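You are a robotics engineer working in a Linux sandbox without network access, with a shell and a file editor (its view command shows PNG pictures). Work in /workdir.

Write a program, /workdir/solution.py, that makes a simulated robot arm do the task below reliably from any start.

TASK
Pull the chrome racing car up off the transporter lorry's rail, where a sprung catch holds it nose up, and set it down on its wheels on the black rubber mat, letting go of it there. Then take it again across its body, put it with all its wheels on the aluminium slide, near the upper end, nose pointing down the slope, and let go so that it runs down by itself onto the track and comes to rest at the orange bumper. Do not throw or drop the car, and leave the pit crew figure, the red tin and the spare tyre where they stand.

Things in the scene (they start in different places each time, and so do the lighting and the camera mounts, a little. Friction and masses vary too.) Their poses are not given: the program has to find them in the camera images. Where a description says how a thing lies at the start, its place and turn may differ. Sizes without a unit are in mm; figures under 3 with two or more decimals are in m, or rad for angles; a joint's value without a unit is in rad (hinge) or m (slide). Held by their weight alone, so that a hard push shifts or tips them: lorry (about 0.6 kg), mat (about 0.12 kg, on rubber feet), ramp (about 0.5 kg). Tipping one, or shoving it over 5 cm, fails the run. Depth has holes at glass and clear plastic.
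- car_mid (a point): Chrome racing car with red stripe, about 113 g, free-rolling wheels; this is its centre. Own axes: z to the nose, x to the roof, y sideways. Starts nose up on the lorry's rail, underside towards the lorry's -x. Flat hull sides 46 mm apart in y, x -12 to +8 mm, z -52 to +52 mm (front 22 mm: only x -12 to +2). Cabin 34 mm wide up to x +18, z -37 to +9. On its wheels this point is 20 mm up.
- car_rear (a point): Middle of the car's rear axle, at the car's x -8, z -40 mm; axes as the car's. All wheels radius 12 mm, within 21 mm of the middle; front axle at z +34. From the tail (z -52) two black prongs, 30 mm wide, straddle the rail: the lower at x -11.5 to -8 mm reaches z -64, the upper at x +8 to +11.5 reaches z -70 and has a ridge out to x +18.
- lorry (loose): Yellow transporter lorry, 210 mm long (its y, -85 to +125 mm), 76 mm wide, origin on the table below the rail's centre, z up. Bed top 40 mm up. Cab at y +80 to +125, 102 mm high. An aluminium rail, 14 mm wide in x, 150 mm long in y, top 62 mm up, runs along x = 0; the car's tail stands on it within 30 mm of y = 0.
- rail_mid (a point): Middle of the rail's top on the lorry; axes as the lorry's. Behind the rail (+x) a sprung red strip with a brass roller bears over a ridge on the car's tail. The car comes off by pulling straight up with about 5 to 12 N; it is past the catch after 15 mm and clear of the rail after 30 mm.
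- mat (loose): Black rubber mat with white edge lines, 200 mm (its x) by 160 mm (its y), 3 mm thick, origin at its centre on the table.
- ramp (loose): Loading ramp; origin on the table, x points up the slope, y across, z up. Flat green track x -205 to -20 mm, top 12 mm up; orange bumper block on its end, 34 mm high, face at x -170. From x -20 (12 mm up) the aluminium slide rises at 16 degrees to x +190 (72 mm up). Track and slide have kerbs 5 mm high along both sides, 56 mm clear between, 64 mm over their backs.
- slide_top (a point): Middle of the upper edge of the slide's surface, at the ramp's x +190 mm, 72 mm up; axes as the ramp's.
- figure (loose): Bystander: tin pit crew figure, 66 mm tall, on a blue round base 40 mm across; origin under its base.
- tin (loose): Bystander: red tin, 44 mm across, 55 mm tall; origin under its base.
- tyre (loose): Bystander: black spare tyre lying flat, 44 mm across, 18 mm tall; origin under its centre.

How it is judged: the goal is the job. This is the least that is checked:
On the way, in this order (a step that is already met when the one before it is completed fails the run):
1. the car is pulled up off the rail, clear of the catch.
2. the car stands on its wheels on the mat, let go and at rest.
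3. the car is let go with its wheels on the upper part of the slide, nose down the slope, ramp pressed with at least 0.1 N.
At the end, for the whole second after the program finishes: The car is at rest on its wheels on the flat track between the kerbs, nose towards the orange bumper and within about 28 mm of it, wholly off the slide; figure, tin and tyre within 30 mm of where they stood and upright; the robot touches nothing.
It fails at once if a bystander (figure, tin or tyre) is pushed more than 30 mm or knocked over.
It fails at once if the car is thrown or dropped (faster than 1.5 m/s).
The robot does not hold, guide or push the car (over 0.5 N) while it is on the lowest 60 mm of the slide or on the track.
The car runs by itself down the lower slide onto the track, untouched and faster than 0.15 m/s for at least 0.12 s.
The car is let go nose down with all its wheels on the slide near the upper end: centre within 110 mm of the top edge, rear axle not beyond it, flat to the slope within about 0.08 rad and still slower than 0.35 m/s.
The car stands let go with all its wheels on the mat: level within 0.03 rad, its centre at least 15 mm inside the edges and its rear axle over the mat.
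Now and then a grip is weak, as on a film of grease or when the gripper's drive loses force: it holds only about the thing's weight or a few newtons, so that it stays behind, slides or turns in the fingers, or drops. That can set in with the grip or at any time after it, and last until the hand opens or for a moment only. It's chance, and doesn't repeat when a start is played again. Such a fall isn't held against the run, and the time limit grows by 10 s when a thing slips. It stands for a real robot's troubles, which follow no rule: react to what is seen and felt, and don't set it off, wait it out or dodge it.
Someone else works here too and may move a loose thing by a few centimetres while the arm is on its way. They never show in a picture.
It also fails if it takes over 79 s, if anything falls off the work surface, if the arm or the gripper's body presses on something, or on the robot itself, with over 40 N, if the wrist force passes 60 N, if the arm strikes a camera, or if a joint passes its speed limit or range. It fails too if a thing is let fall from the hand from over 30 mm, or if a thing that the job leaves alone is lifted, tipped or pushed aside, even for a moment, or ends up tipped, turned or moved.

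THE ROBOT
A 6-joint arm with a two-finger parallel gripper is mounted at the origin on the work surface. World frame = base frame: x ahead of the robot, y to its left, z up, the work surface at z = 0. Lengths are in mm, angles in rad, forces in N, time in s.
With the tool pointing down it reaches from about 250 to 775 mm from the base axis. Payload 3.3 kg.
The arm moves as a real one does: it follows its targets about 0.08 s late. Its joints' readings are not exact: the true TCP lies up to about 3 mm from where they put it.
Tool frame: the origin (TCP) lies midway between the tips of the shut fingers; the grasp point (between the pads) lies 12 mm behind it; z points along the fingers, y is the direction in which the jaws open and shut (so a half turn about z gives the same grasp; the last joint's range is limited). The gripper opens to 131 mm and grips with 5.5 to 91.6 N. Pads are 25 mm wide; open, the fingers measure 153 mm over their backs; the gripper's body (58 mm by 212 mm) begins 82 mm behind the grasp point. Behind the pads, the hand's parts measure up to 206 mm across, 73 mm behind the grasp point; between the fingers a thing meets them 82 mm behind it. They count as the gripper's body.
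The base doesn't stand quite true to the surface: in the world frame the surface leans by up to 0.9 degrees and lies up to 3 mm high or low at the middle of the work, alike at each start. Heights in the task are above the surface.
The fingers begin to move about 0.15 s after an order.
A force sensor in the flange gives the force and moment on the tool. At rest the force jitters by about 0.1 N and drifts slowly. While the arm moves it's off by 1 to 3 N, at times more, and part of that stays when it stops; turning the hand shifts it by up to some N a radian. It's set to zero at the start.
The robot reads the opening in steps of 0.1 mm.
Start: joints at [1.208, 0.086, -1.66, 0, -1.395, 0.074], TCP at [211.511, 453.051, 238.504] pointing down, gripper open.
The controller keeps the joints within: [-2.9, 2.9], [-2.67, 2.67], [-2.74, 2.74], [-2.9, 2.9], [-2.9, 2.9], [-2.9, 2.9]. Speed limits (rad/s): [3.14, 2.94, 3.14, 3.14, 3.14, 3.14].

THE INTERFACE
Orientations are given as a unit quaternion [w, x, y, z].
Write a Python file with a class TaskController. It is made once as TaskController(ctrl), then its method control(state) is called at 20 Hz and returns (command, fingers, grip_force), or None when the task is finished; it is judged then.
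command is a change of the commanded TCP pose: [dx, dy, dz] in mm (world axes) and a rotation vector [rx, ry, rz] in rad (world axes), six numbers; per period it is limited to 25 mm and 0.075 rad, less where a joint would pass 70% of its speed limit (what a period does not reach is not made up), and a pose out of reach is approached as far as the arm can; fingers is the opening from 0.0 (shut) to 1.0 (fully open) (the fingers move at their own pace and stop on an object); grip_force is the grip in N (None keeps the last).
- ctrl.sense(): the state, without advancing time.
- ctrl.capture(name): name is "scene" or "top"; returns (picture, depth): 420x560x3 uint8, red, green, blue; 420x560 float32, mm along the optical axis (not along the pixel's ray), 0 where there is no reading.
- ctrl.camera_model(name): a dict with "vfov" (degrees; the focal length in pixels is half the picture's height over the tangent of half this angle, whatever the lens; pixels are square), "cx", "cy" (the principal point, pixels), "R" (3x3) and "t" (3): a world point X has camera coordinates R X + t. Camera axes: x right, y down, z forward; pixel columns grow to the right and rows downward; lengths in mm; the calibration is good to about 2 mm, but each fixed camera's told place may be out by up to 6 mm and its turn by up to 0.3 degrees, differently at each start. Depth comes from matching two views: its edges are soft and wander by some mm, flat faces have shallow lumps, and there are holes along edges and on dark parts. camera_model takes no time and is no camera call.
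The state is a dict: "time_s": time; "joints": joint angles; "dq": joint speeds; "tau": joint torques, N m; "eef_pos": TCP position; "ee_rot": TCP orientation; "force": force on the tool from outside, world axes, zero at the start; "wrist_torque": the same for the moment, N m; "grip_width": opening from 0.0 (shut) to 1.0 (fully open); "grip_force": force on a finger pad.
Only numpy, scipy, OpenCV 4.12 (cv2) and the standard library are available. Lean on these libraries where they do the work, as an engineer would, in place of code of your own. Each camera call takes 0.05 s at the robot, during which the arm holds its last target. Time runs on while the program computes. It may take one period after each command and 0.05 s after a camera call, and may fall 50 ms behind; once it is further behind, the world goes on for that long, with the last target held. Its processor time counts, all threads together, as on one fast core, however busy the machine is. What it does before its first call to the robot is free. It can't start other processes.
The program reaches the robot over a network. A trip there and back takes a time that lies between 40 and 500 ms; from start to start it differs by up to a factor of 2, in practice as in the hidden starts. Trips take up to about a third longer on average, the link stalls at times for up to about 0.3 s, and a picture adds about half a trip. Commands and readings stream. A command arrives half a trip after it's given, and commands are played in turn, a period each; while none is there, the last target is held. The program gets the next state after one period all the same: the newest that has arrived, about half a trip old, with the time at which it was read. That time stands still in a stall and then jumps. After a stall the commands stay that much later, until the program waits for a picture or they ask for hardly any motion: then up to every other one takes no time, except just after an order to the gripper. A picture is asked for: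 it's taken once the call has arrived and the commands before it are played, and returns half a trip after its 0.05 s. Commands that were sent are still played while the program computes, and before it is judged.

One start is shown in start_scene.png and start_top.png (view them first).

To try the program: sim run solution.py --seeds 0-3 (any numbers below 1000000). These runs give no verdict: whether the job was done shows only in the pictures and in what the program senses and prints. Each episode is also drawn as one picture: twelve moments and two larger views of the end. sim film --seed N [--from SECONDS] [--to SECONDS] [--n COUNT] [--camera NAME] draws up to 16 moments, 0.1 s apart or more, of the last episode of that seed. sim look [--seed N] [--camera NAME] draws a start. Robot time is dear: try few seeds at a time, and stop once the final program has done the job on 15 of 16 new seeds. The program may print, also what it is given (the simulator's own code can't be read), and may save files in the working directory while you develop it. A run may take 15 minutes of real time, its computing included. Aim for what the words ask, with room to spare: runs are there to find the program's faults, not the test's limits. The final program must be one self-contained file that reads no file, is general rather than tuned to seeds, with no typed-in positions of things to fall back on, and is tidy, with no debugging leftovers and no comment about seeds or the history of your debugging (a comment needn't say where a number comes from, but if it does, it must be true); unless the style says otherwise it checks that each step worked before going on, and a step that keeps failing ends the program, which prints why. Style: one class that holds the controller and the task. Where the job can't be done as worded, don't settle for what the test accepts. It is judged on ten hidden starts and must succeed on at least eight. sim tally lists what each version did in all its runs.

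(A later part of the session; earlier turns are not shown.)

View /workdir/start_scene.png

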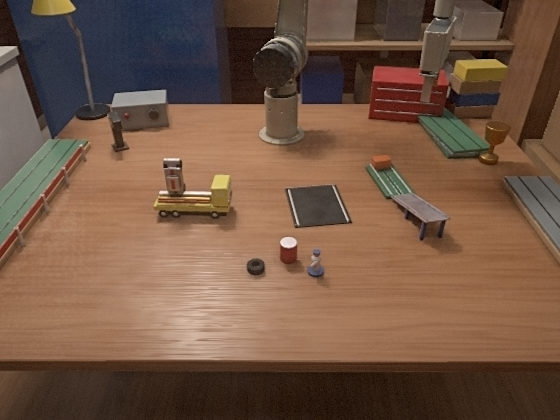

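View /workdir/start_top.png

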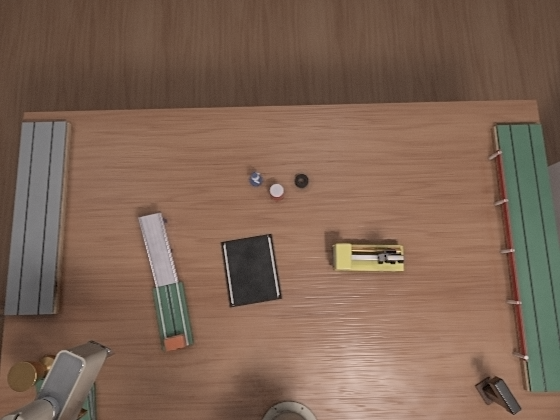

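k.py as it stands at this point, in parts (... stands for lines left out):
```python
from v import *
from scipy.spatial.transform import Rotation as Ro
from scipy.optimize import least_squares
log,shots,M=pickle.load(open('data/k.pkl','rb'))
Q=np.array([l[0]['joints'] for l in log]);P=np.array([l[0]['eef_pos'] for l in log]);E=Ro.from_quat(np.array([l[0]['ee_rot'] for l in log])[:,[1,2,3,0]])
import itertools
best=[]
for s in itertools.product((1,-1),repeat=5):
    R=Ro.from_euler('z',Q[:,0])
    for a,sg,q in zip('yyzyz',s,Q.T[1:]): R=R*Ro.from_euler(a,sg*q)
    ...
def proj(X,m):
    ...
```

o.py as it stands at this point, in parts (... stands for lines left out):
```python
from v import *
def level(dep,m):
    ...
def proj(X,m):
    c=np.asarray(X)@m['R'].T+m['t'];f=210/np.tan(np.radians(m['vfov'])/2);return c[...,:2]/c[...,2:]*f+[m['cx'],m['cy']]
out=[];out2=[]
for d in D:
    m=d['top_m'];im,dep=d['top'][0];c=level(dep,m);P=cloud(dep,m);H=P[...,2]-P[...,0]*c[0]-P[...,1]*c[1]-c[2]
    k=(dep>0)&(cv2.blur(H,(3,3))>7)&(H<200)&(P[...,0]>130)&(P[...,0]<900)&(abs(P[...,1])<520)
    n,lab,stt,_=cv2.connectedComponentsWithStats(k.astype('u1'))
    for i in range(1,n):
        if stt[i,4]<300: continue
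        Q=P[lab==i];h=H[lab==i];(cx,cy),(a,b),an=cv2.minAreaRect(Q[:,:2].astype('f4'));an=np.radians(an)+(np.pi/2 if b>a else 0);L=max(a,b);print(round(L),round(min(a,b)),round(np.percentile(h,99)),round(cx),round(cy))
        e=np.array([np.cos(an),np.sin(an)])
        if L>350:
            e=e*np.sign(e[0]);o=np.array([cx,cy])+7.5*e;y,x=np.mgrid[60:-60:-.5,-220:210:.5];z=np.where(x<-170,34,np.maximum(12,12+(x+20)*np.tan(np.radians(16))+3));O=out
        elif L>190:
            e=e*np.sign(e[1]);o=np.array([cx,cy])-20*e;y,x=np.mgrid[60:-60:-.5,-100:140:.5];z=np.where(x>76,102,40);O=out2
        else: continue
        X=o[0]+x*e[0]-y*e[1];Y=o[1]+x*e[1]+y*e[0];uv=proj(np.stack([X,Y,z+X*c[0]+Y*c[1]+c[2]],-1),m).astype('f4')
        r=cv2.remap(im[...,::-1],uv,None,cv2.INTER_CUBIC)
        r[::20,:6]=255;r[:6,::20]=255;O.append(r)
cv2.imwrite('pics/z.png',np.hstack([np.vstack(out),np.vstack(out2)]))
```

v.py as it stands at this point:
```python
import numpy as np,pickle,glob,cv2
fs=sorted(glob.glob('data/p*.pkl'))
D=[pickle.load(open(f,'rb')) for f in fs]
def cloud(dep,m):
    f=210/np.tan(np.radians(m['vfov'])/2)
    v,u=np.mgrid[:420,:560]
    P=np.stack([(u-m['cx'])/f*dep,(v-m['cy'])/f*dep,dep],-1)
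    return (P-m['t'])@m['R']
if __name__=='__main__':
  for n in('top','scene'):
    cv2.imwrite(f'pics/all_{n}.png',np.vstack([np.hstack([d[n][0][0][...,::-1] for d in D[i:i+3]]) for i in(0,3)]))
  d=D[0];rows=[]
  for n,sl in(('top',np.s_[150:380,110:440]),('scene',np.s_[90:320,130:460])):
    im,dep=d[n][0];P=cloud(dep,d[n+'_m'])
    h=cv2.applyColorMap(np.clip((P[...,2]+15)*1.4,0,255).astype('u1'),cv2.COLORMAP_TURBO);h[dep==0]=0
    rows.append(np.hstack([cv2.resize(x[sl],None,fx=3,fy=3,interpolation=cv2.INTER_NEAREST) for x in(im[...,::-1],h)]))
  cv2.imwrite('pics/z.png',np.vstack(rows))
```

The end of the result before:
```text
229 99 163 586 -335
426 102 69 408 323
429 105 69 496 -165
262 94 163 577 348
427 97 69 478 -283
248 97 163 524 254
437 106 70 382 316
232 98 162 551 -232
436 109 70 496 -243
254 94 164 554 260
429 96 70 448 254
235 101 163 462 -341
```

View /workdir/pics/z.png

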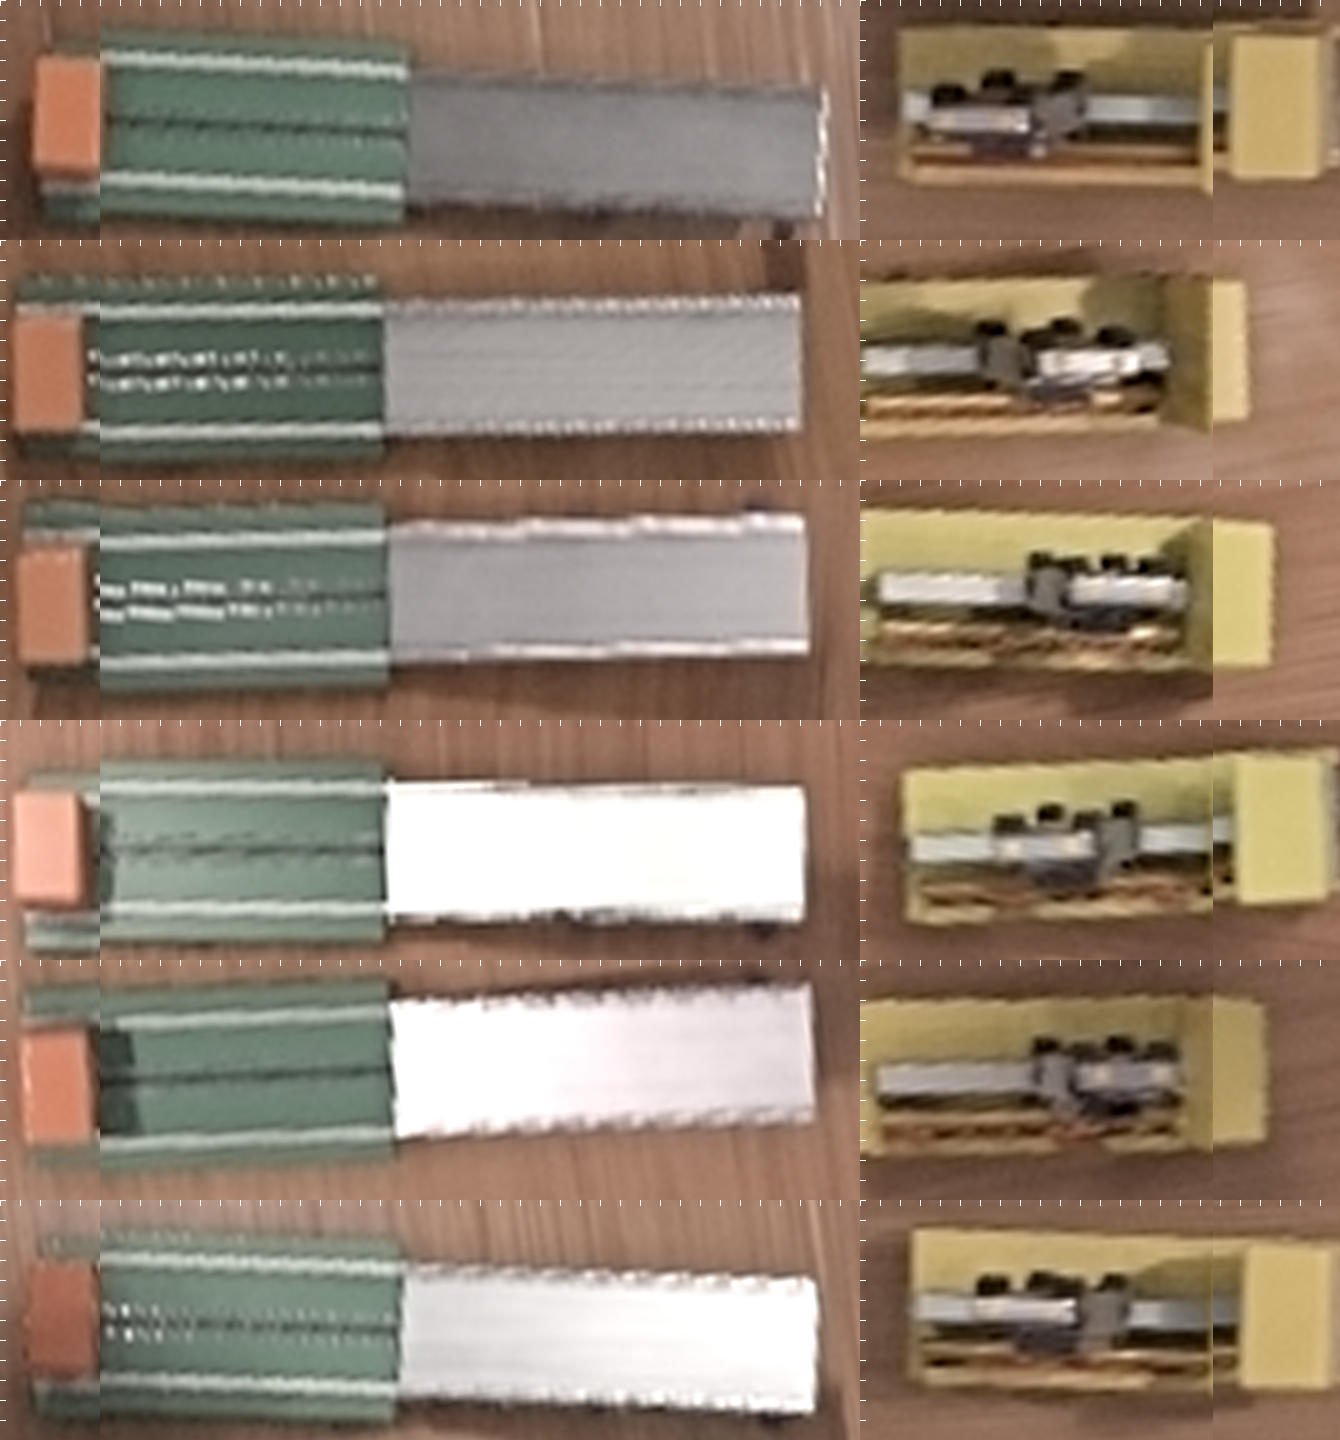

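```bash
cd /workdir; cat > head.py <<'E'
"""Takes the racing car off the lorry, stands it on the mat and runs it down the ramp.

Poses are 4x4 matrices in the table frame (z = 0 on the work surface), in mm and rad.
Things are modelled as sets of boxes, which are fitted first to the depth points and then
to the colour edges of both cameras. The hand is fitted in the same way, which ties the
cameras to the arm. The task is a generator that yields one command per period.
"""
import itertools
from types import SimpleNamespace

import cv2
import numpy as np
from scipy.optimize import least_squares
from scipy.spatial.transform import Rotation

PERIOD = 0.05
SLOPE = np.radians(16)
X, Y, Z, RX, RY, RZ = range(6)
PLANAR = [X, Y, RZ]

# Boxes: (x from, x to, y from, y to, z from, z to) in the thing's own frame.
CAR = [(-12, 8, -23, 23, -52, 30), (-12, 2, -23, 23, 30, 52), (8, 18, -17, 17, -37, 9)]
CAR_TRIM = [(-19, 2, -21, 21, -50, -30), (-19, 2, -21, 21, 24, 44),
            (-11.5, -8, -15, 15, -64, -52), (8, 11.5, -15, 15, -70, -52)]
LORRY = [(-38, 38, -85, 125, 24, 40), (-36, 36, 80, 125, 40, 102), (-7, 7, -75, 75, 40, 62)]
LORRY_TRIM = [(-34, 34, -80, 120, 0, 24), (14, 34, -75, 75, 40, 56)]
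MAT = [(-100, 100, -80, 80, 2.9, 3)]
TRACK = [(-205, -20, -45, 45, 0, 12), (-205, -170, -28, 28, 12, 34),
         (-170, -20, 28, 32, 16.9, 17), (-170, -20, -32, -28, 16.9, 17)]
SLIDE = [(-218.5, 0, -32, 32, -2, 3)]  # from the top edge, x up the slope
HAND = [(-28, 28, -104, 104, -202, -94)]

# The arm: each joint's axis, and the link that follows it.
AXES = np.array([[0, 0, 1], [0, 1, 0], [0, -1, 0], [0, 0, 1], [0, -1, 0], [0, 0, 1]], float)
LINKS = np.array([[0, 13.48, 278.99], [0, 0, 391.76], [0, 0, 472.2],
                  [0, -50.44, 0], [0, 0, 0], [0, 0, 348.3]])
JOINT_RANGE = np.array([2.9, 2.67, 2.74, 2.9, 2.9, 2.9])
FULL_OPENING = 131.0


class TaskController:
E
cat > geo.py <<'E'
    # ------------------------------------------------------------------ geometry

    @staticmethod
    def pose(x=0.0, y=0.0, z=0.0, rx=0.0, ry=0.0, rz=0.0):
        """Pose from a position and a rotation vector."""
        T = np.eye(4)
        T[:3, :3] = cv2.Rodrigues(np.array([rx, ry, rz], float))[0]
        T[:3, 3] = x, y, z
        return T

    @staticmethod
    def apply(T, points):
        return points @ T[:3, :3].T + T[:3, 3]

    @staticmethod
    def difference(A, B):
        """Shift and rotation vector that take pose A to pose B, in the axes they are given in."""
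        turn = Rotation.from_matrix(B[:3, :3] @ A[:3, :3].T).as_rotvec()
        return np.r_[B[:3, 3] - A[:3, 3], turn]

    def apart(self, A, B):
        """Distance and angle between two poses."""
        return np.linalg.norm(self.difference(A, B).reshape(2, 3), axis=1)

    def nudged(self, T, freedoms, amounts):
        step = np.zeros(6)
        step[freedoms] = amounts
        return T @ self.pose(*step)

    def model(self, boxes, trim=(), frames=None):
        """A thing made of boxes. Only `boxes` have edges to look for; `trim` is bulk."""
        spans = np.array([*boxes, *trim], float).reshape(-1, 3, 2)
        frames = np.array(frames or [np.eye(4)] * len(spans))
        starts, ends = [], []
        for span, frame in zip(spans[:len(boxes)], frames):
            for axis, i, j in itertools.product(range(3), (0, 1), (0, 1)):
                length = np.ptp(span[axis])
                if length < 15:
                    continue
                stops = np.empty((int(np.ceil(length / 25)) + 1, 3))
                stops[:, axis] = np.linspace(span[axis, 0] + 2, span[axis, 1] - 2, len(stops))
                stops[:, axis - 1], stops[:, axis - 2] = span[axis - 1, i], span[axis - 2, j]
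                stops = self.apply(frame, stops)
                starts.extend(stops[:-1])
                ends.extend(stops[1:])
        axes = frames[:, :3, :3]
        centres = np.einsum("bij,bj->bi", axes, spans.mean(2)) + frames[:, :3, 3]
        halves = np.ptp(spans, axis=2) / 2
        return SimpleNamespace(axes=axes, centres=centres, halves=halves,
                               edges=np.linspace(starts, ends, 5, axis=1),
                               radius=(np.linalg.norm(centres, axis=1) + halves.max(1)).max())

    @staticmethod
    def in_boxes(model, T, points):
        """The points in the frame of each box of a model at pose T."""
        local = (points - T[:3, 3]) @ T[:3, :3]
        return (local - model.centres[:, None]) @ model.axes

    def distance(self, model, T, points):
        """Signed distance of points from a model's surface."""
        over = np.abs(self.in_boxes(model, T, points)) - model.halves[:, None]
        outside = np.maximum(over, 0)
        inside = np.minimum(np.maximum(np.maximum(over[..., 0], over[..., 1]), over[..., 2]), 0)
        return (np.sqrt(np.einsum("bnk,bnk->bn", outside, outside)) + inside).min(0)

    def ray_hit(self, model, T, eye, points, margin=0.0):
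        """Where rays from the eye meet a model, as a share of the way to the points."""
        origin = self.in_boxes(model, T, eye[None])
        way = self.in_boxes(model, T, points) - origin + 1e-9
        halves = np.maximum(model.halves[:, None] + margin, 0)
        a, b = (-halves - origin) / way, (halves - origin) / way
        enter, leave = np.minimum(a, b).max(2), np.maximum(a, b).min(2)
        return np.where(enter < leave, enter, np.inf).min(0)

    def fingers_model(self, opening):
        """The fingers and their carriages, in the tool frame."""
        h = opening / 2
        return self.model([(-12.5, 12.5, h, h + 9, -85, 0), (-12.5, 12.5, -h - 9, -h, -85, 0),
                           (-20, 20, h, h + 38, -94, -85), (-20, 20, -h - 38, -h, -94, -85)])

    # ------------------------------------------------------------------ cameras

    def camera(self, name):
        told = self.ctrl.camera_model(name)
        focal = 210 / np.tan(np.radians(told["vfov"]) / 2)
        v, u = np.mgrid[:420, :560]
        rays = np.dstack([(u - told["cx"]) / focal, (v - told["cy"]) / focal, np.ones(u.shape)])
        T = np.eye(4)
        T[:3, :3] = np.transpose(told["R"])
        T[:3, 3] = -T[:3, :3] @ told["t"]
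        return SimpleNamespace(name=name, pose=T, focal=focal, rays=rays.astype(np.float32),
                               centre=np.array([told["cx"], told["cy"]]))

    @staticmethod
    def project(cam, points):
        """Pixel coordinates and depths of points."""
        local = (points - cam.pose[:3, 3]) @ cam.pose[:3, :3]
        return local[..., :2] / local[..., 2:] * cam.focal + cam.centre, local[..., 2]

    def develop(self, cam):
        """Turns a camera's newest picture into edge colours and sound points in the work area."""
        blurred = cv2.GaussianBlur(cam.picture, (0, 0), 0.6)
        cam.colour = cv2.cvtColor(blurred, cv2.COLOR_RGB2Lab) * np.float32([0.4, 1.5, 1.5])
        cam.cloud = cv2.transform(cam.rays * cam.depth[..., None], cam.pose[:3])
        x, y, z = cv2.split(cam.cloud)
        radius = cv2.magnitude(x, y)
        cam.valid = (cam.depth > 0) & (x > 120) & (radius > 170) & (radius < 950) & (abs(y) < 560)
        filled = np.where(cam.depth > 0, cam.depth, cv2.medianBlur(cam.depth, 3))
        smooth = cv2.morphologyEx(filled, cv2.MORPH_GRADIENT, np.ones((3, 3), np.uint8)) < 24
        cam.raised = cam.valid & smooth & (cv2.blur(z, (3, 3)) > 8) & (z < 420)
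        cam.points = cam.cloud[cam.raised].astype(float)

    def level(self, cam):
        """Moves a camera so that the surface it sees is z = 0; returns the move."""
        points = cam.cloud[cam.valid & (abs(cam.cloud[..., 2]) < 25)][::5].astype(float)
        middle = points.mean(0)
        design = np.c_[points[:, :2] - middle[:2], np.ones(len(points))]
        flat = np.ones(len(points), bool)
        for _ in range(5):
            plane = np.linalg.lstsq(design[flat], points[flat, 2], rcond=None)[0]
            residual = points[:, 2] - design @ plane
            flat = abs(residual) < 2.5 * residual[flat].std()
        move = (self.pose(*middle[:2], 0, -plane[1], plane[0])
                @ self.pose(*-middle[:2], -plane[2]))
        cam.pose = move @ cam.pose
        self.develop(cam)
        return move

    def points_near(self, model, T, reach, others=(), cams=None):
        """Raised points within reach of a model that belong to none of the other things."""
        points = np.vstack([cam.points for cam in cams or self.cams])
        points = points[np.linalg.norm(points - T[:3, 3], axis=1) < model.radius + reach + 20]
        points = points[self.distance(model, T, points) < reach]
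        for other, place, margin in others:
            points = points[self.distance(other, place, points) > margin]
        return points

    def fit_depth(self, model, T, freedoms, points, scale=3.0):
        """Fits a model's surface to points."""
        points = points[::len(points) // 500 + 1]
        if len(points) < 20:
            return T
        unit = np.where(np.array(freedoms) < RX, 1.0, 1 / model.radius)
        fit = least_squares(
            lambda s: self.distance(model, self.nudged(T, freedoms, (s - 10) * unit), points),
            np.full(len(freedoms), 10.0), loss="cauchy", f_scale=scale, diff_step=0.02,
            ftol=1e-3, max_nfev=20)
        return self.nudged(T, freedoms, (fit.x - 10) * unit)

    def edge_profiles(self, cam, model, T, freedoms, blockers, offsets):
        """Contrast across each visible piece of edge, and how the freedoms shift that piece."""
        middles = self.apply(T, model.edges[:, 2])
        eye = cam.pose[:3, 3]
        pixels, depths = self.project(cam, self.apply(T, model.edges))
        along = pixels[:, -1] - pixels[:, 0]
        length = np.linalg.norm(along, axis=1)
        seen = (self.ray_hit(model, T, eye, middles, -0.5) > 1) & (length > 2)
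        for other, place in blockers:
            seen &= self.ray_hit(other, place, eye, middles, 3) > 1
        grid = pixels.astype(np.float32)
        measured = cv2.remap(cam.depth, grid, None, cv2.INTER_NEAREST)
        seen &= ~((measured > 0) & (measured < depths - 45)).any(1)
        if not seen.any():
            return np.zeros((0, len(offsets))), np.zeros((0, len(freedoms)))
        normal = (along[:, ::-1] * [-1, 1] / (length[:, None] + 1e-9))[seen]
        grid = pixels[seen, :, None] + normal[:, None, None] * offsets[:, None]
        colours = cv2.remap(cam.colour, grid.reshape(-1, len(offsets), 2).astype(np.float32),
                            None, cv2.INTER_CUBIC).reshape(*grid.shape[:3], 3).mean(1)
        contrast = np.linalg.norm(np.gradient(colours, offsets, axis=1), axis=2)
        shifts = []
        for freedom in freedoms:
            moved = self.apply(self.nudged(T, [freedom], 1e-3), model.edges[seen, 2])
            shifts.append(((self.project(cam, moved)[0] - pixels[seen, 2]) * normal).sum(1) / 1e-3)
        weight = np.minimum(length[seen, None] / 6, 1)
        return weight * contrast / (contrast + 12), np.transpose(shifts)

    def fit_edges(self, model, T, freedoms, window=6.0, blockers=(), cams=None):
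        """Fits a model's edges to the pictures; returns the pose and the edges' mean contrast."""
        offsets = np.linspace(-5, 5, 51)
        unit = np.where(np.array(freedoms) < RX, 1.0, 1 / model.radius)
        steps = np.array(list(itertools.product(np.linspace(-1, 1, 9), repeat=len(freedoms))))
        quality = 0.0
        for size in (window, window / 4):
            found = [self.edge_profiles(cam, model, T, freedoms, blockers, offsets)
                     for cam in cams or self.cams]
            contrast, shifts = (np.vstack(part) for part in zip(*found))
            if len(contrast) < 4:
                break
            trials = steps * size * unit
            columns = np.clip((shifts @ trials.T + 5) * 5, 0, 50).astype(np.float32)
            rows = np.repeat(np.arange(len(contrast), dtype=np.float32)[:, None], len(trials), 1)
            score = cv2.remap(contrast.astype(np.float32), columns, rows, cv2.INTER_LINEAR).mean(0)
            best = np.argmax(score - 2e-3 * (steps ** 2).sum(1))
            T, quality = self.nudged(T, freedoms, trials[best]), score[best]
        return T, quality

    def blobs(self, cam, mask, least):
        """For each patch of a mask: its points, and a pose at its middle with x along it."""
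        count, labels, stats, _ = cv2.connectedComponentsWithStats(mask.astype(np.uint8))
        for label in range(1, count):
            if stats[label, cv2.CC_STAT_AREA] >= least:
                points = cam.cloud[labels == label].astype(float)
                middle, size, angle = cv2.minAreaRect(points[:, :2].astype(np.float32))
                yaw = np.radians(angle + 90 * (size[1] > size[0]))
                yield points, self.pose(*middle, rz=yaw), max(size), min(size)
E
cat > t1.py <<'E'
import pickle,glob,time,sys
exec(open('head.py').read()+open('geo.py').read())
class C:
    def __init__(s,M): s.M=M
    def camera_model(s,n): return s.M[n]
def draw(s,cam,items,c,half=(60,45),k=5):
    u,v=s.project(cam,c)[0].astype(int);u0,v0=u-half[0],v-half[1]
    im=np.pad(cam.picture[...,::-1],((150,150),(150,150),(0,0)))[v0+150:v0+150+2*half[1],u0+150:u0+150+2*half[0]];im=cv2.resize(im,None,fx=k,fy=k,interpolation=cv2.INTER_CUBIC)
    for m,T in items:
        P=s.apply(T,m.edges.reshape(-1,3));P=P[s.ray_hit(m,T,cam.pose[:3,3],P,-.5)>1]
        for p in (s.project(cam,P)[0]-[u0,v0]+.5)*k-.5: cv2.circle(im,tuple(np.round(p).astype(int).tolist()),1,(0,255,0),-1)
    return im
if __name__=='__main__':
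  log,shots,M=pickle.load(open('data/k.pkl','rb'))
  s=TaskController();s.ctrl=C(M);s.cams=[s.camera(n) for n in('top','scene')];hand=s.model(HAND)
  R=[]
  for i,(st,sh) in enumerate(shots):
    for c in s.cams:
        c.picture,c.depth=sh[c.name];t=time.process_time();s.develop(c);t=time.process_time()-t
    if i==0: mv=[s.level(c) for c in s.cams];W=mv[0];print(t,W)
    q=st['ee_rot'];T=np.eye(4);T[:3,:3]=Rotation.from_quat([*q[1:],q[0]]).as_matrix();T[:3,3]=st['eef_pos'];T=W@T;r=[]
    for c in s.cams:
        t=time.process_time()
        A=s.fit_depth(hand,T,[X,Y,Z],s.points_near(hand,T,18,cams=[c]));B,ql=s.fit_edges(hand,A,[Y],cams=[c]);Cc,q2=s.fit_edges(hand,A,[X,Y,Z],cams=[c])
        print(i,c.name,s.difference(T,A)[:3].round(1),s.difference(T,B)[:3].round(1),s.difference(T,Cc)[:3].round(1),round(ql,2),round(time.process_time()-t,3))
        r.append(draw(s,c,[(hand,B)],s.apply(T,np.array([0,0,-140.])),(60,45),4))
    R.append(np.hstack(r))
  cv2.imwrite('pics/z.png',np.hstack([np.vstack(R[:4]),np.vstack(R[4:8])]))
E
OMP_NUM_THREADS=1 OPENBLAS_NUM_THREADS=1 python3 t1.py
```

View /workdir/pics/z.png

```text
0.019695989000000025 [[ 9.99990464e-01  1.42488623e-05 -4.36701985e-03  3.29529869e-02]
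 [ 1.42488623e-05  9.99978708e-01  6.52556807e-03 -4.92411225e-02]
 [ 4.36701985e-03 -6.52556807e-03  9.99969173e-01 -8.71179659e+00]
 [ 0.00000000e+00  0.00000000e+00  0.00000000e+00  1.00000000e+00]]
0 top [-3.2  8.1  6.2] [-3.2  1.3  6.2] [ 2.8  1.4 10.7] 0.25 0.018
0 scene [4.5 7.8 4.8] [4.5 0.7 4.8] [-0.   1.8  6.3] 0.28 0.016
1 top [ 2.5 -1.8  5.6] [2.5 1.2 5.5] [ 6.   2.6 -1.3] 0.32 0.013
1 scene [5.1 2.6 5.1] [5.1 2.2 5.1] [9.3 2.6 5.9] 0.37 0.018
2 top [ 12.6 -15.    6.2] [ 9.4 -9.1  6.2] [11.7 -7.  -0.7] 0.24 0.016
2 scene [6.  0.5 4.6] [3.5 5.1 4.5] [-2.9  3.3  3.8] 0.31 0.015
3 top [ 1.6 -3.2  5.7] [1.4 0.9 5.5] [-0.9  0.9 -0.8] 0.35 0.017
3 scene [  1.5 -14.5   7.9] [  1.5 -14.8   8. ] [ -5.  -14.8   4.4] 0.28 0.013
4 top [0.1 4.2 5.6] [1.2 3.9 5.7] [ 2.6  2.5 11.8] 0.33 0.012
4 scene [4.8 0.5 7.5] [1.9 1.3 7.4] [-0.8  2.3  5.8] 0.33 0.015
5 top [-0.7  3.6  5.5] [-0.6  5.1  5.4] [2.  6.3 2.8] 0.33 0.015
5 scene [4.8 8.  4. ] [4.  0.6 4.3] [-2.2  1.9  3.3] 0.37 0.013
6 top [3.2 8.2 5.7] [3.2 1.8 6. ] [4.7 1.8 5.9] 0.42 0.011
6 scene [4.2 7.3 4.4] [4.2 0.6 4.7] [-2.9  0.9  4.4] 0.34 0.014
7 top [3.8 7.9 5.7] [3.8 1.5 5.9] [5.4 1.6 7.3] 0.46 0.011
7 scene [5.1 8.4 4.8] [5.2 1.3 5. ] [-2.   1.3  4.8] 0.35 0.016
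8 top [4.1 7.1 5.7] [4.1 1.5 5.9] [ 5.2  1.3 -0.2] 0.44 0.013
8 scene [ 5.1 -4.3  5.6] [ 5.1 -0.6  5.5] [-1.7 -0.2  5.6] 0.28 0.015
```

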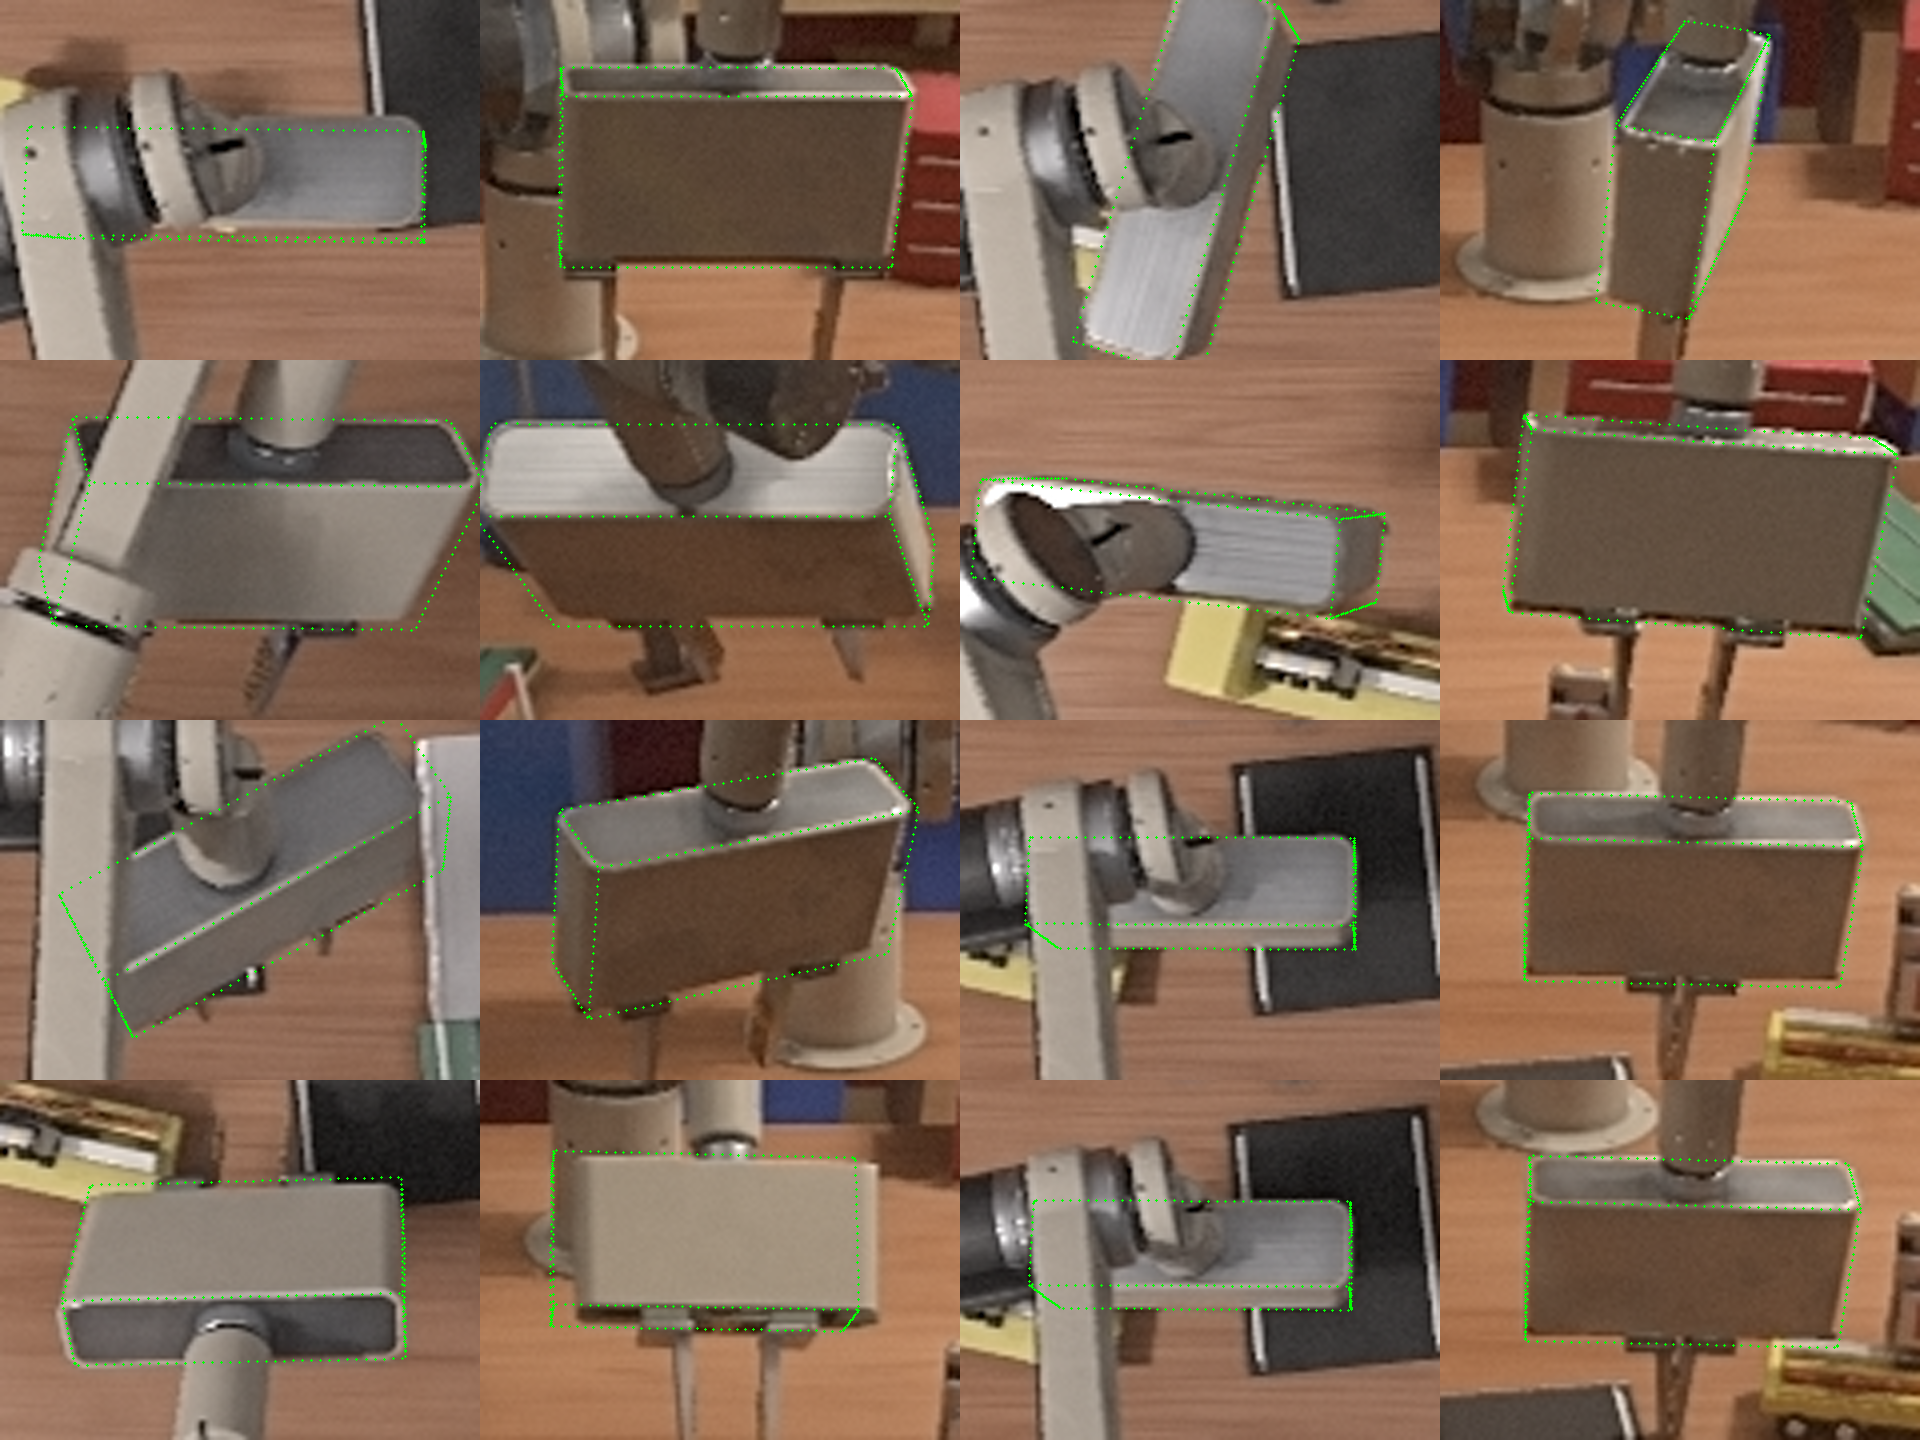

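```bash
cd /workdir; python3 - <<'E'
s=open('geo.py').read()
a=s.index('    def distance(');b=s.index('    def ray_hit')
s=s[:a]+'''    def distance(self, model, T, points):
        """Distance of points from a model; zero inside it."""
        gap = np.maximum(np.abs(self.in_boxes(model, T, points)) - model.halves[:, None], 0)
        return np.sqrt(np.einsum("bnk,bnk->bn", gap, gap).min(0))

'''+s[b:]
a=s.index('    def points_near(');b=s.index('    def edge_profiles')
s=s[:a]+'''    def points_near(self, cam, model, T, reach, others):
        """A camera's raised points within reach of a model and not on one of the other things."""
        points = cam.points[np.linalg.norm(cam.points - T[:3, 3], axis=1) < model.radius + reach]
        points = points[::len(points) // 1500 + 1]
        points = points[self.distance(model, T, points) < reach]
        for other, place in others:
            points = points[self.distance(other, place, points) > 7]
        return points

    def surface_error(self, model, T, eye, points):
        """Distance of points from the faces of a model that are turned to the eye."""
        local = self.in_boxes(model, T, points)
        halves = model.halves[:, None]
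        towards = self.in_boxes(model, T, eye[None])
        facing = np.abs(towards) > 0.3 * np.linalg.norm(towards, axis=2, keepdims=True)
        gap = np.maximum(np.abs(local) - halves, 0)
        outside = np.sqrt(np.einsum("bnk,bnk->bn", gap, gap))
        inside = np.where(facing, np.sign(towards) * local - halves, -np.inf).max(2)
        return np.where(outside > 0, outside, inside).min(0)

    def fit_depth(self, model, T, freedoms, reach, others=(), cams=None):
        """Fits a model to the points within reach; returns the pose and the points on it."""
        views = [(cam.pose[:3, 3], self.points_near(cam, model, T, reach, others))
                 for cam in cams or self.cams]
        views = [(eye, points[::len(points) // 350 + 1]) for eye, points in views]
        if sum(len(points) for _, points in views) < 20:
            return T, 0
        unit = np.where(np.array(freedoms) < RX, 1.0, 1 / model.radius)

        def errors(amounts):
            moved = self.nudged(T, freedoms, (amounts - 10) * unit)
            return np.concatenate([*(self.surface_error(model, moved, *view) for view in views),
                                   0.05 * (amounts - 10)])

        fit = least_squares(errors, np.full(len(freedoms), 10.0), loss="cauchy", f_scale=3.0,
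                            diff_step=0.02, ftol=1e-3, max_nfev=25)
        return self.nudged(T, freedoms, (fit.x - 10) * unit), (abs(fit.fun) < 4).sum()

'''+s[b:]
open('geo.py','w').write(s)
E
cat > t2.py <<'E'
from t1 import *
log,shots,M=pickle.load(open('data/k.pkl','rb'))
s=TaskController();s.ctrl=C(M);s.cams=[s.camera(n) for n in('top','scene')]
for i,(st,sh) in enumerate(shots):
    for c in s.cams:
        c.picture,c.depth=sh[c.name];s.develop(c)
    if i==0: mv=[s.level(c) for c in s.cams];W=mv[0]
    q=st['ee_rot'];T=np.eye(4);T[:3,:3]=Rotation.from_quat([*q[1:],q[0]]).as_matrix();T[:3,3]=st['eef_pos'];T=W@T;r=[]
    T=s.pose(4,1,5)@T
    for c in s.cams:
        hand=s.model(HAND)
        A,_=s.fit_depth(hand,T,[X,Z],15,cams=[c]);best=[]
        for hx in(26,27,28,29,30,31):
          for hy in range(101,109):
            m=s.model([(-hx,hx,-hy,hy,-202,-201.9 if c.name=='top' else -94)]);B,ql=s.fit_edges(m,A,[X,Y] if c.name=='top' else [Y],cams=[c]);best.append((round(ql,3),hx,hy,s.difference(T,B)[:3].round(1).tolist()))
        print(i,c.name,s.difference(T,A)[:3].round(1),max(best))
R=[]
for f in sorted(glob.glob('data/p*.pkl')):
    d=pickle.load(open(f,'rb'));s.ctrl=C({n:d[n+'_m'] for n in('top','scene')});s.cams=[s.camera(n) for n in('top','scene')]
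    for c in s.cams: c.picture,c.depth=d[c.name][0];s.develop(c);s.level(c)
    top=s.cams[0];mat=s.model(MAT);lorry=s.model(LORRY,LORRY_TRIM);car=s.model(CAR,CAR_TRIM)
    ramp=s.model(TRACK+SLIDE,frames=[np.eye(4)]*4+[s.pose(190,0,72,ry=-SLOPE)])
    L=top.colour[...,0];dark=cv2.morphologyEx((top.valid&(L<.6*np.median(L[top.valid]))&(top.colour[...,1]<1.5*134)&~top.raised).astype('u1'),cv2.MORPH_CLOSE,np.ones((3,3)))
    for p,T,a,b in s.blobs(top,dark,500): print('mat',a,b);Tm=T
    ms=[s.fit_edges(mat,Tm,PLANAR,12,cams=[c]) for c in s.cams];print([round(m[1],2) for m in ms],s.difference(ms[0][0],ms[1][0]).round(3))
    sh=s.pose(*s.difference(ms[1][0],ms[0][0])[:2]);s.cams[1].pose=sh@s.cams[1].pose;s.develop(s.cams[1])
    for p,T,a,b in s.blobs(top,top.raised,300):
        print(round(a),round(b))
        if a>350: m=ramp;o=s.pose(7.5)
        elif a>190: m=lorry;o=s.pose(rz=np.pi/2)@s.pose(0,-20)
        else: continue
        t=time.process_time()
        r=[s.fit_depth(m,T@s.pose(rz=k*np.pi)@o,PLANAR,25) for k in(0,1)];A=max(r,key=lambda x:x[1])[0]
        B,q=s.fit_edges(m,A,PLANAR);t=time.process_time()-t
        print(' ',[x[1] for x in r],round(t,3),round(q,2),s.difference(A,B)[[0,1,5]].round(3),[s.difference(B,s.fit_edges(m,A,PLANAR,cams=[c])[0])[[0,1,5]].round(3) for c in s.cams])
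        if m is ramp: Tr=B
        else: Tl=B
    Tc=Tl@s.pose(0,0,114);A,n=s.fit_depth(car,Tc,[Y],45,[(lorry,Tl)]);B,q=s.fit_edges(car,A,[Y],blockers=[(lorry,Tl)]);B2,q=s.fit_edges(car,A,[X,Y,Z],blockers=[(lorry,Tl)]);A2,_=s.fit_depth(car,B,[X,Z,RY],12,[(lorry,Tl)])
    print('car',n,q,[ (np.linalg.inv(Tc)@x)[:3,3].round(1) for x in(A,B,B2,A2)],s.difference(Tc,A2)[4].round(3))
    it=[(ramp,Tr),(lorry,Tl),(car,B),(mat,ms[0][0])]
    R.append(np.hstack([draw(s,c,it,T[:3,3]+[0,0,z],h,k) for T,z,h,k in((Tl,70,(48,36),5),(Tr,30,(40,60),3),(Tm,0,(40,60),3)) for c in s.cams]))
cv2.imwrite('pics/z.png',np.vstack(R[:5]))
E
OMP_NUM_THREADS=1 OPENBLAS_NUM_THREADS=1 python3 t2.py
```

View /workdir/pics/z.png

```text
0 top [-0.   0.   1.3] (np.float32(0.442), 29, 107, [-0.4, 3.4, 1.3])
0 scene [0.6 0.  0.3] (np.float32(0.33), 31, 104, [0.6, -1.1, 0.3])
1 top [-1.7  0.   0.4] (np.float32(0.52), 26, 102, [-1.7, 2.3, 0.4])
1 scene [ 0.9 -0.   0.1] (np.float32(0.39), 26, 102, [0.9, 3.4, 0.1])
2 top [-0.1 -0.   1.1] (np.float32(0.421), 30, 101, [2.8, -4.5, 1.0])
2 scene [ 1.3  0.7 -0.8] (np.float32(0.365), 31, 103, [-0.5, 4.0, -0.8])
3 top [-2.5 -0.1  0.6] (np.float32(0.549), 26, 101, [-2.6, 1.8, 0.5])
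3 scene [ 1.4 -0.1 -3. ] (np.float32(0.262), 26, 101, [1.3, 2.9, -3.1])
4 top [-0.1 -0.1  0.5] (np.float32(0.43), 27, 106, [-1.6, -0.1, 0.5])
4 scene [0.6 2.6 2.3] (np.float32(0.349), 26, 105, [-0.8, 3.0, 2.3])
5 top [-0.3  0.1  1.5] (np.float32(0.535), 28, 101, [-3.1, 1.9, 0.8])
5 scene [-0.   0.   0.1] (np.float32(0.416), 26, 102, [-0.2, -1.9, 0.1])
6 top [-0.3  0.   0.7] (np.float32(0.486), 30, 108, [-1.4, 4.5, 0.6])
6 scene [ 0. -0. -0.] (np.float32(0.396), 31, 102, [0.0, -1.9, 0.1])
7 top [1.1 0.  0.6] (np.float32(0.486), 28, 102, [1.5, -1.9, 0.6])
7 scene [1.3 0.  0. ] (np.float32(0.416), 31, 102, [1.3, -1.5, 0.1])
8 top [0.7 0.  0.6] (np.float32(0.456), 28, 106, [0.7, 0.4, 0.6])
8 scene [1.1 0.  0.5] (np.float32(0.368), 31, 101, [1.1, -1.9, 0.6])
mat 197.8790740966797 157.3136749267578
[np.float32(0.58), np.float32(0.53)] [6.173 2.626 0.    0.    0.    0.   ]
396 100
  [np.int64(323), np.int64(388)] 0.109 0.38 [ 2.27  -6.312 -0.021] [array([0.052, 0.371, 0.002]), array([-1.588, -0.566,  0.005])]
162 71
194 38
  [np.int64(81), np.int64(82)] 0.041 0.09 [3.031 1.046 0.04 ] [array([ 1.454, -0.37 ,  0.   ]), array([-2.607e+00,  3.930e-01, -2.000e-03])]
car 1 0.05304278 [array([ 0. , -7.5,  0. ]), array([ 0., -9.,  0.]), array([ 4.9, -8.6, -1.5]), array([ 0., -9.,  0.])] 0.0
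mat 195.47901916503906 151.4944610595703
[np.float32(0.61), np.float32(0.59)] [-3.301  1.779  0.     0.     0.     0.   ]
399 100
  [np.int64(90), np.int64(448)] 0.051 0.44 [-1.719 -1.243 -0.021] [array([0.067, 0.369, 0.002]), array([-1.481,  0.238,  0.   ])]
202 77
  [np.int64(235), np.int64(471)] 0.041 0.4 [ 4.202 -2.201  0.   ] [array([0., 0., 0.]), array([ 0.371, -0.053,  0.021])]
193 33
  [np.int64(44), np.int64(44)] 0.03 0.06 [ 1.687 -3.106  0.014] [array([-0.098,  4.511,  0.023]), array([-8.235e+00,  5.000e-01, -5.000e-03])]
car 0 0.100604706 [array([-0., -0.,  0.]), array([-0. ,  3.4,  0. ]), array([-6. ,  1.1,  1.5]), array([-0. ,  3.4,  0. ])] 0.0
mat 195.67007446289062 153.39065551757812
[np.float32(0.57), np.float32(0.53)] [ 5.387 -0.889  0.     0.     0.     0.   ]
395 94
  [np.int64(428), np.int64(157)] 0.13 0.41 [-4.932  0.24  -0.01 ] [array([ 0.015,  0.004, -0.002]), array([0.3  , 0.783, 0.003])]
206 79
  [np.int64(179), np.int64(396)] 0.04 0.46 [ 2.206  4.199 -0.028] [array([0.071, 0.368, 0.   ]), array([-0.1  , -0.744,  0.   ])]
195 38
  [np.int64(55), np.int64(57)] 0.032 0.06 [ 0.76 -1.98  0.  ] [array([ 0.318,  0.679, -0.019]), array([ 1.071,  6.091, -0.009])]
car 0 0.08605471 [array([ 0., -0.,  0.]), array([ 0., -0.,  0.]), array([-2.6, -3.4,  3.4]), array([ 0., -0.,  0.])] 0.0
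mat 193.74061584472656 153.4674072265625
[np.float32(0.6), np.float32(0.54)] [ 1.0558e+01 -7.1480e+00  0.0000e+00  0.0000e+00  0.0000e+00 -7.0000e-03]
167 84
399 102
  [np.int64(239), np.int64(422)] 0.083 0.39 [2.    1.341 0.035] [array([0.397, 0.352, 0.   ]), array([-1.603, -0.989,  0.   ])]
68 45
174 39
car 0 0.06527279 [array([ 0., -0.,  0.]), array([0., 3., 0.]), array([-1.5,  1.5,  0. ]), array([0., 3., 0.])] 0.0
mat 194.6332550048828 151.8072052001953
[np.float32(0.61), np.float32(0.51)] [ 0.321 -2.227  0.     0.     0.     0.007]
394 96
  [np.int64(97), np.int64(417)] 0.056 0.4 [-1.483  0.227  0.021] [array([0., 0., 0.]), array([ 0.885, -1.658, -0.007])]
78 64
166 79
154 39
car 0 0.068875685 [array([ 0., -0.,  0.]), array([ 0. , -1.9,  0. ]), array([-1.5, -1.1, -1.9]), array([ 0. , -1.9,  0. ])] 0.0
mat 198.10643005371094 151.5922393798828
[np.float32(0.58), np.float32(0.51)] [-2.858  1.681  0.     0.     0.     0.007]
407 95
  [np.int64(280), np.int64(351)] 0.094 0.35 [ 3.909 -6.679 -0.031] [array([-0.369,  0.067, -0.002]), array([-4.957, -0.368,  0.055])]
67 44
158 77
197 39
  [np.int64(75), np.int64(74)] 0.044 0.06 [1.96  2.722 0.   ] [array([-1.29 ,  1.349,  0.028]), array([-8.219,  3.22 ,  0.009])]
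car 0 0.10832255 [array([0., 0., 0.]), array([ 0. , -7.1,  0. ]), array([-0.8, -6.7,  4.1]), array([ 0. , -7.1,  0. ])] 0.0
```

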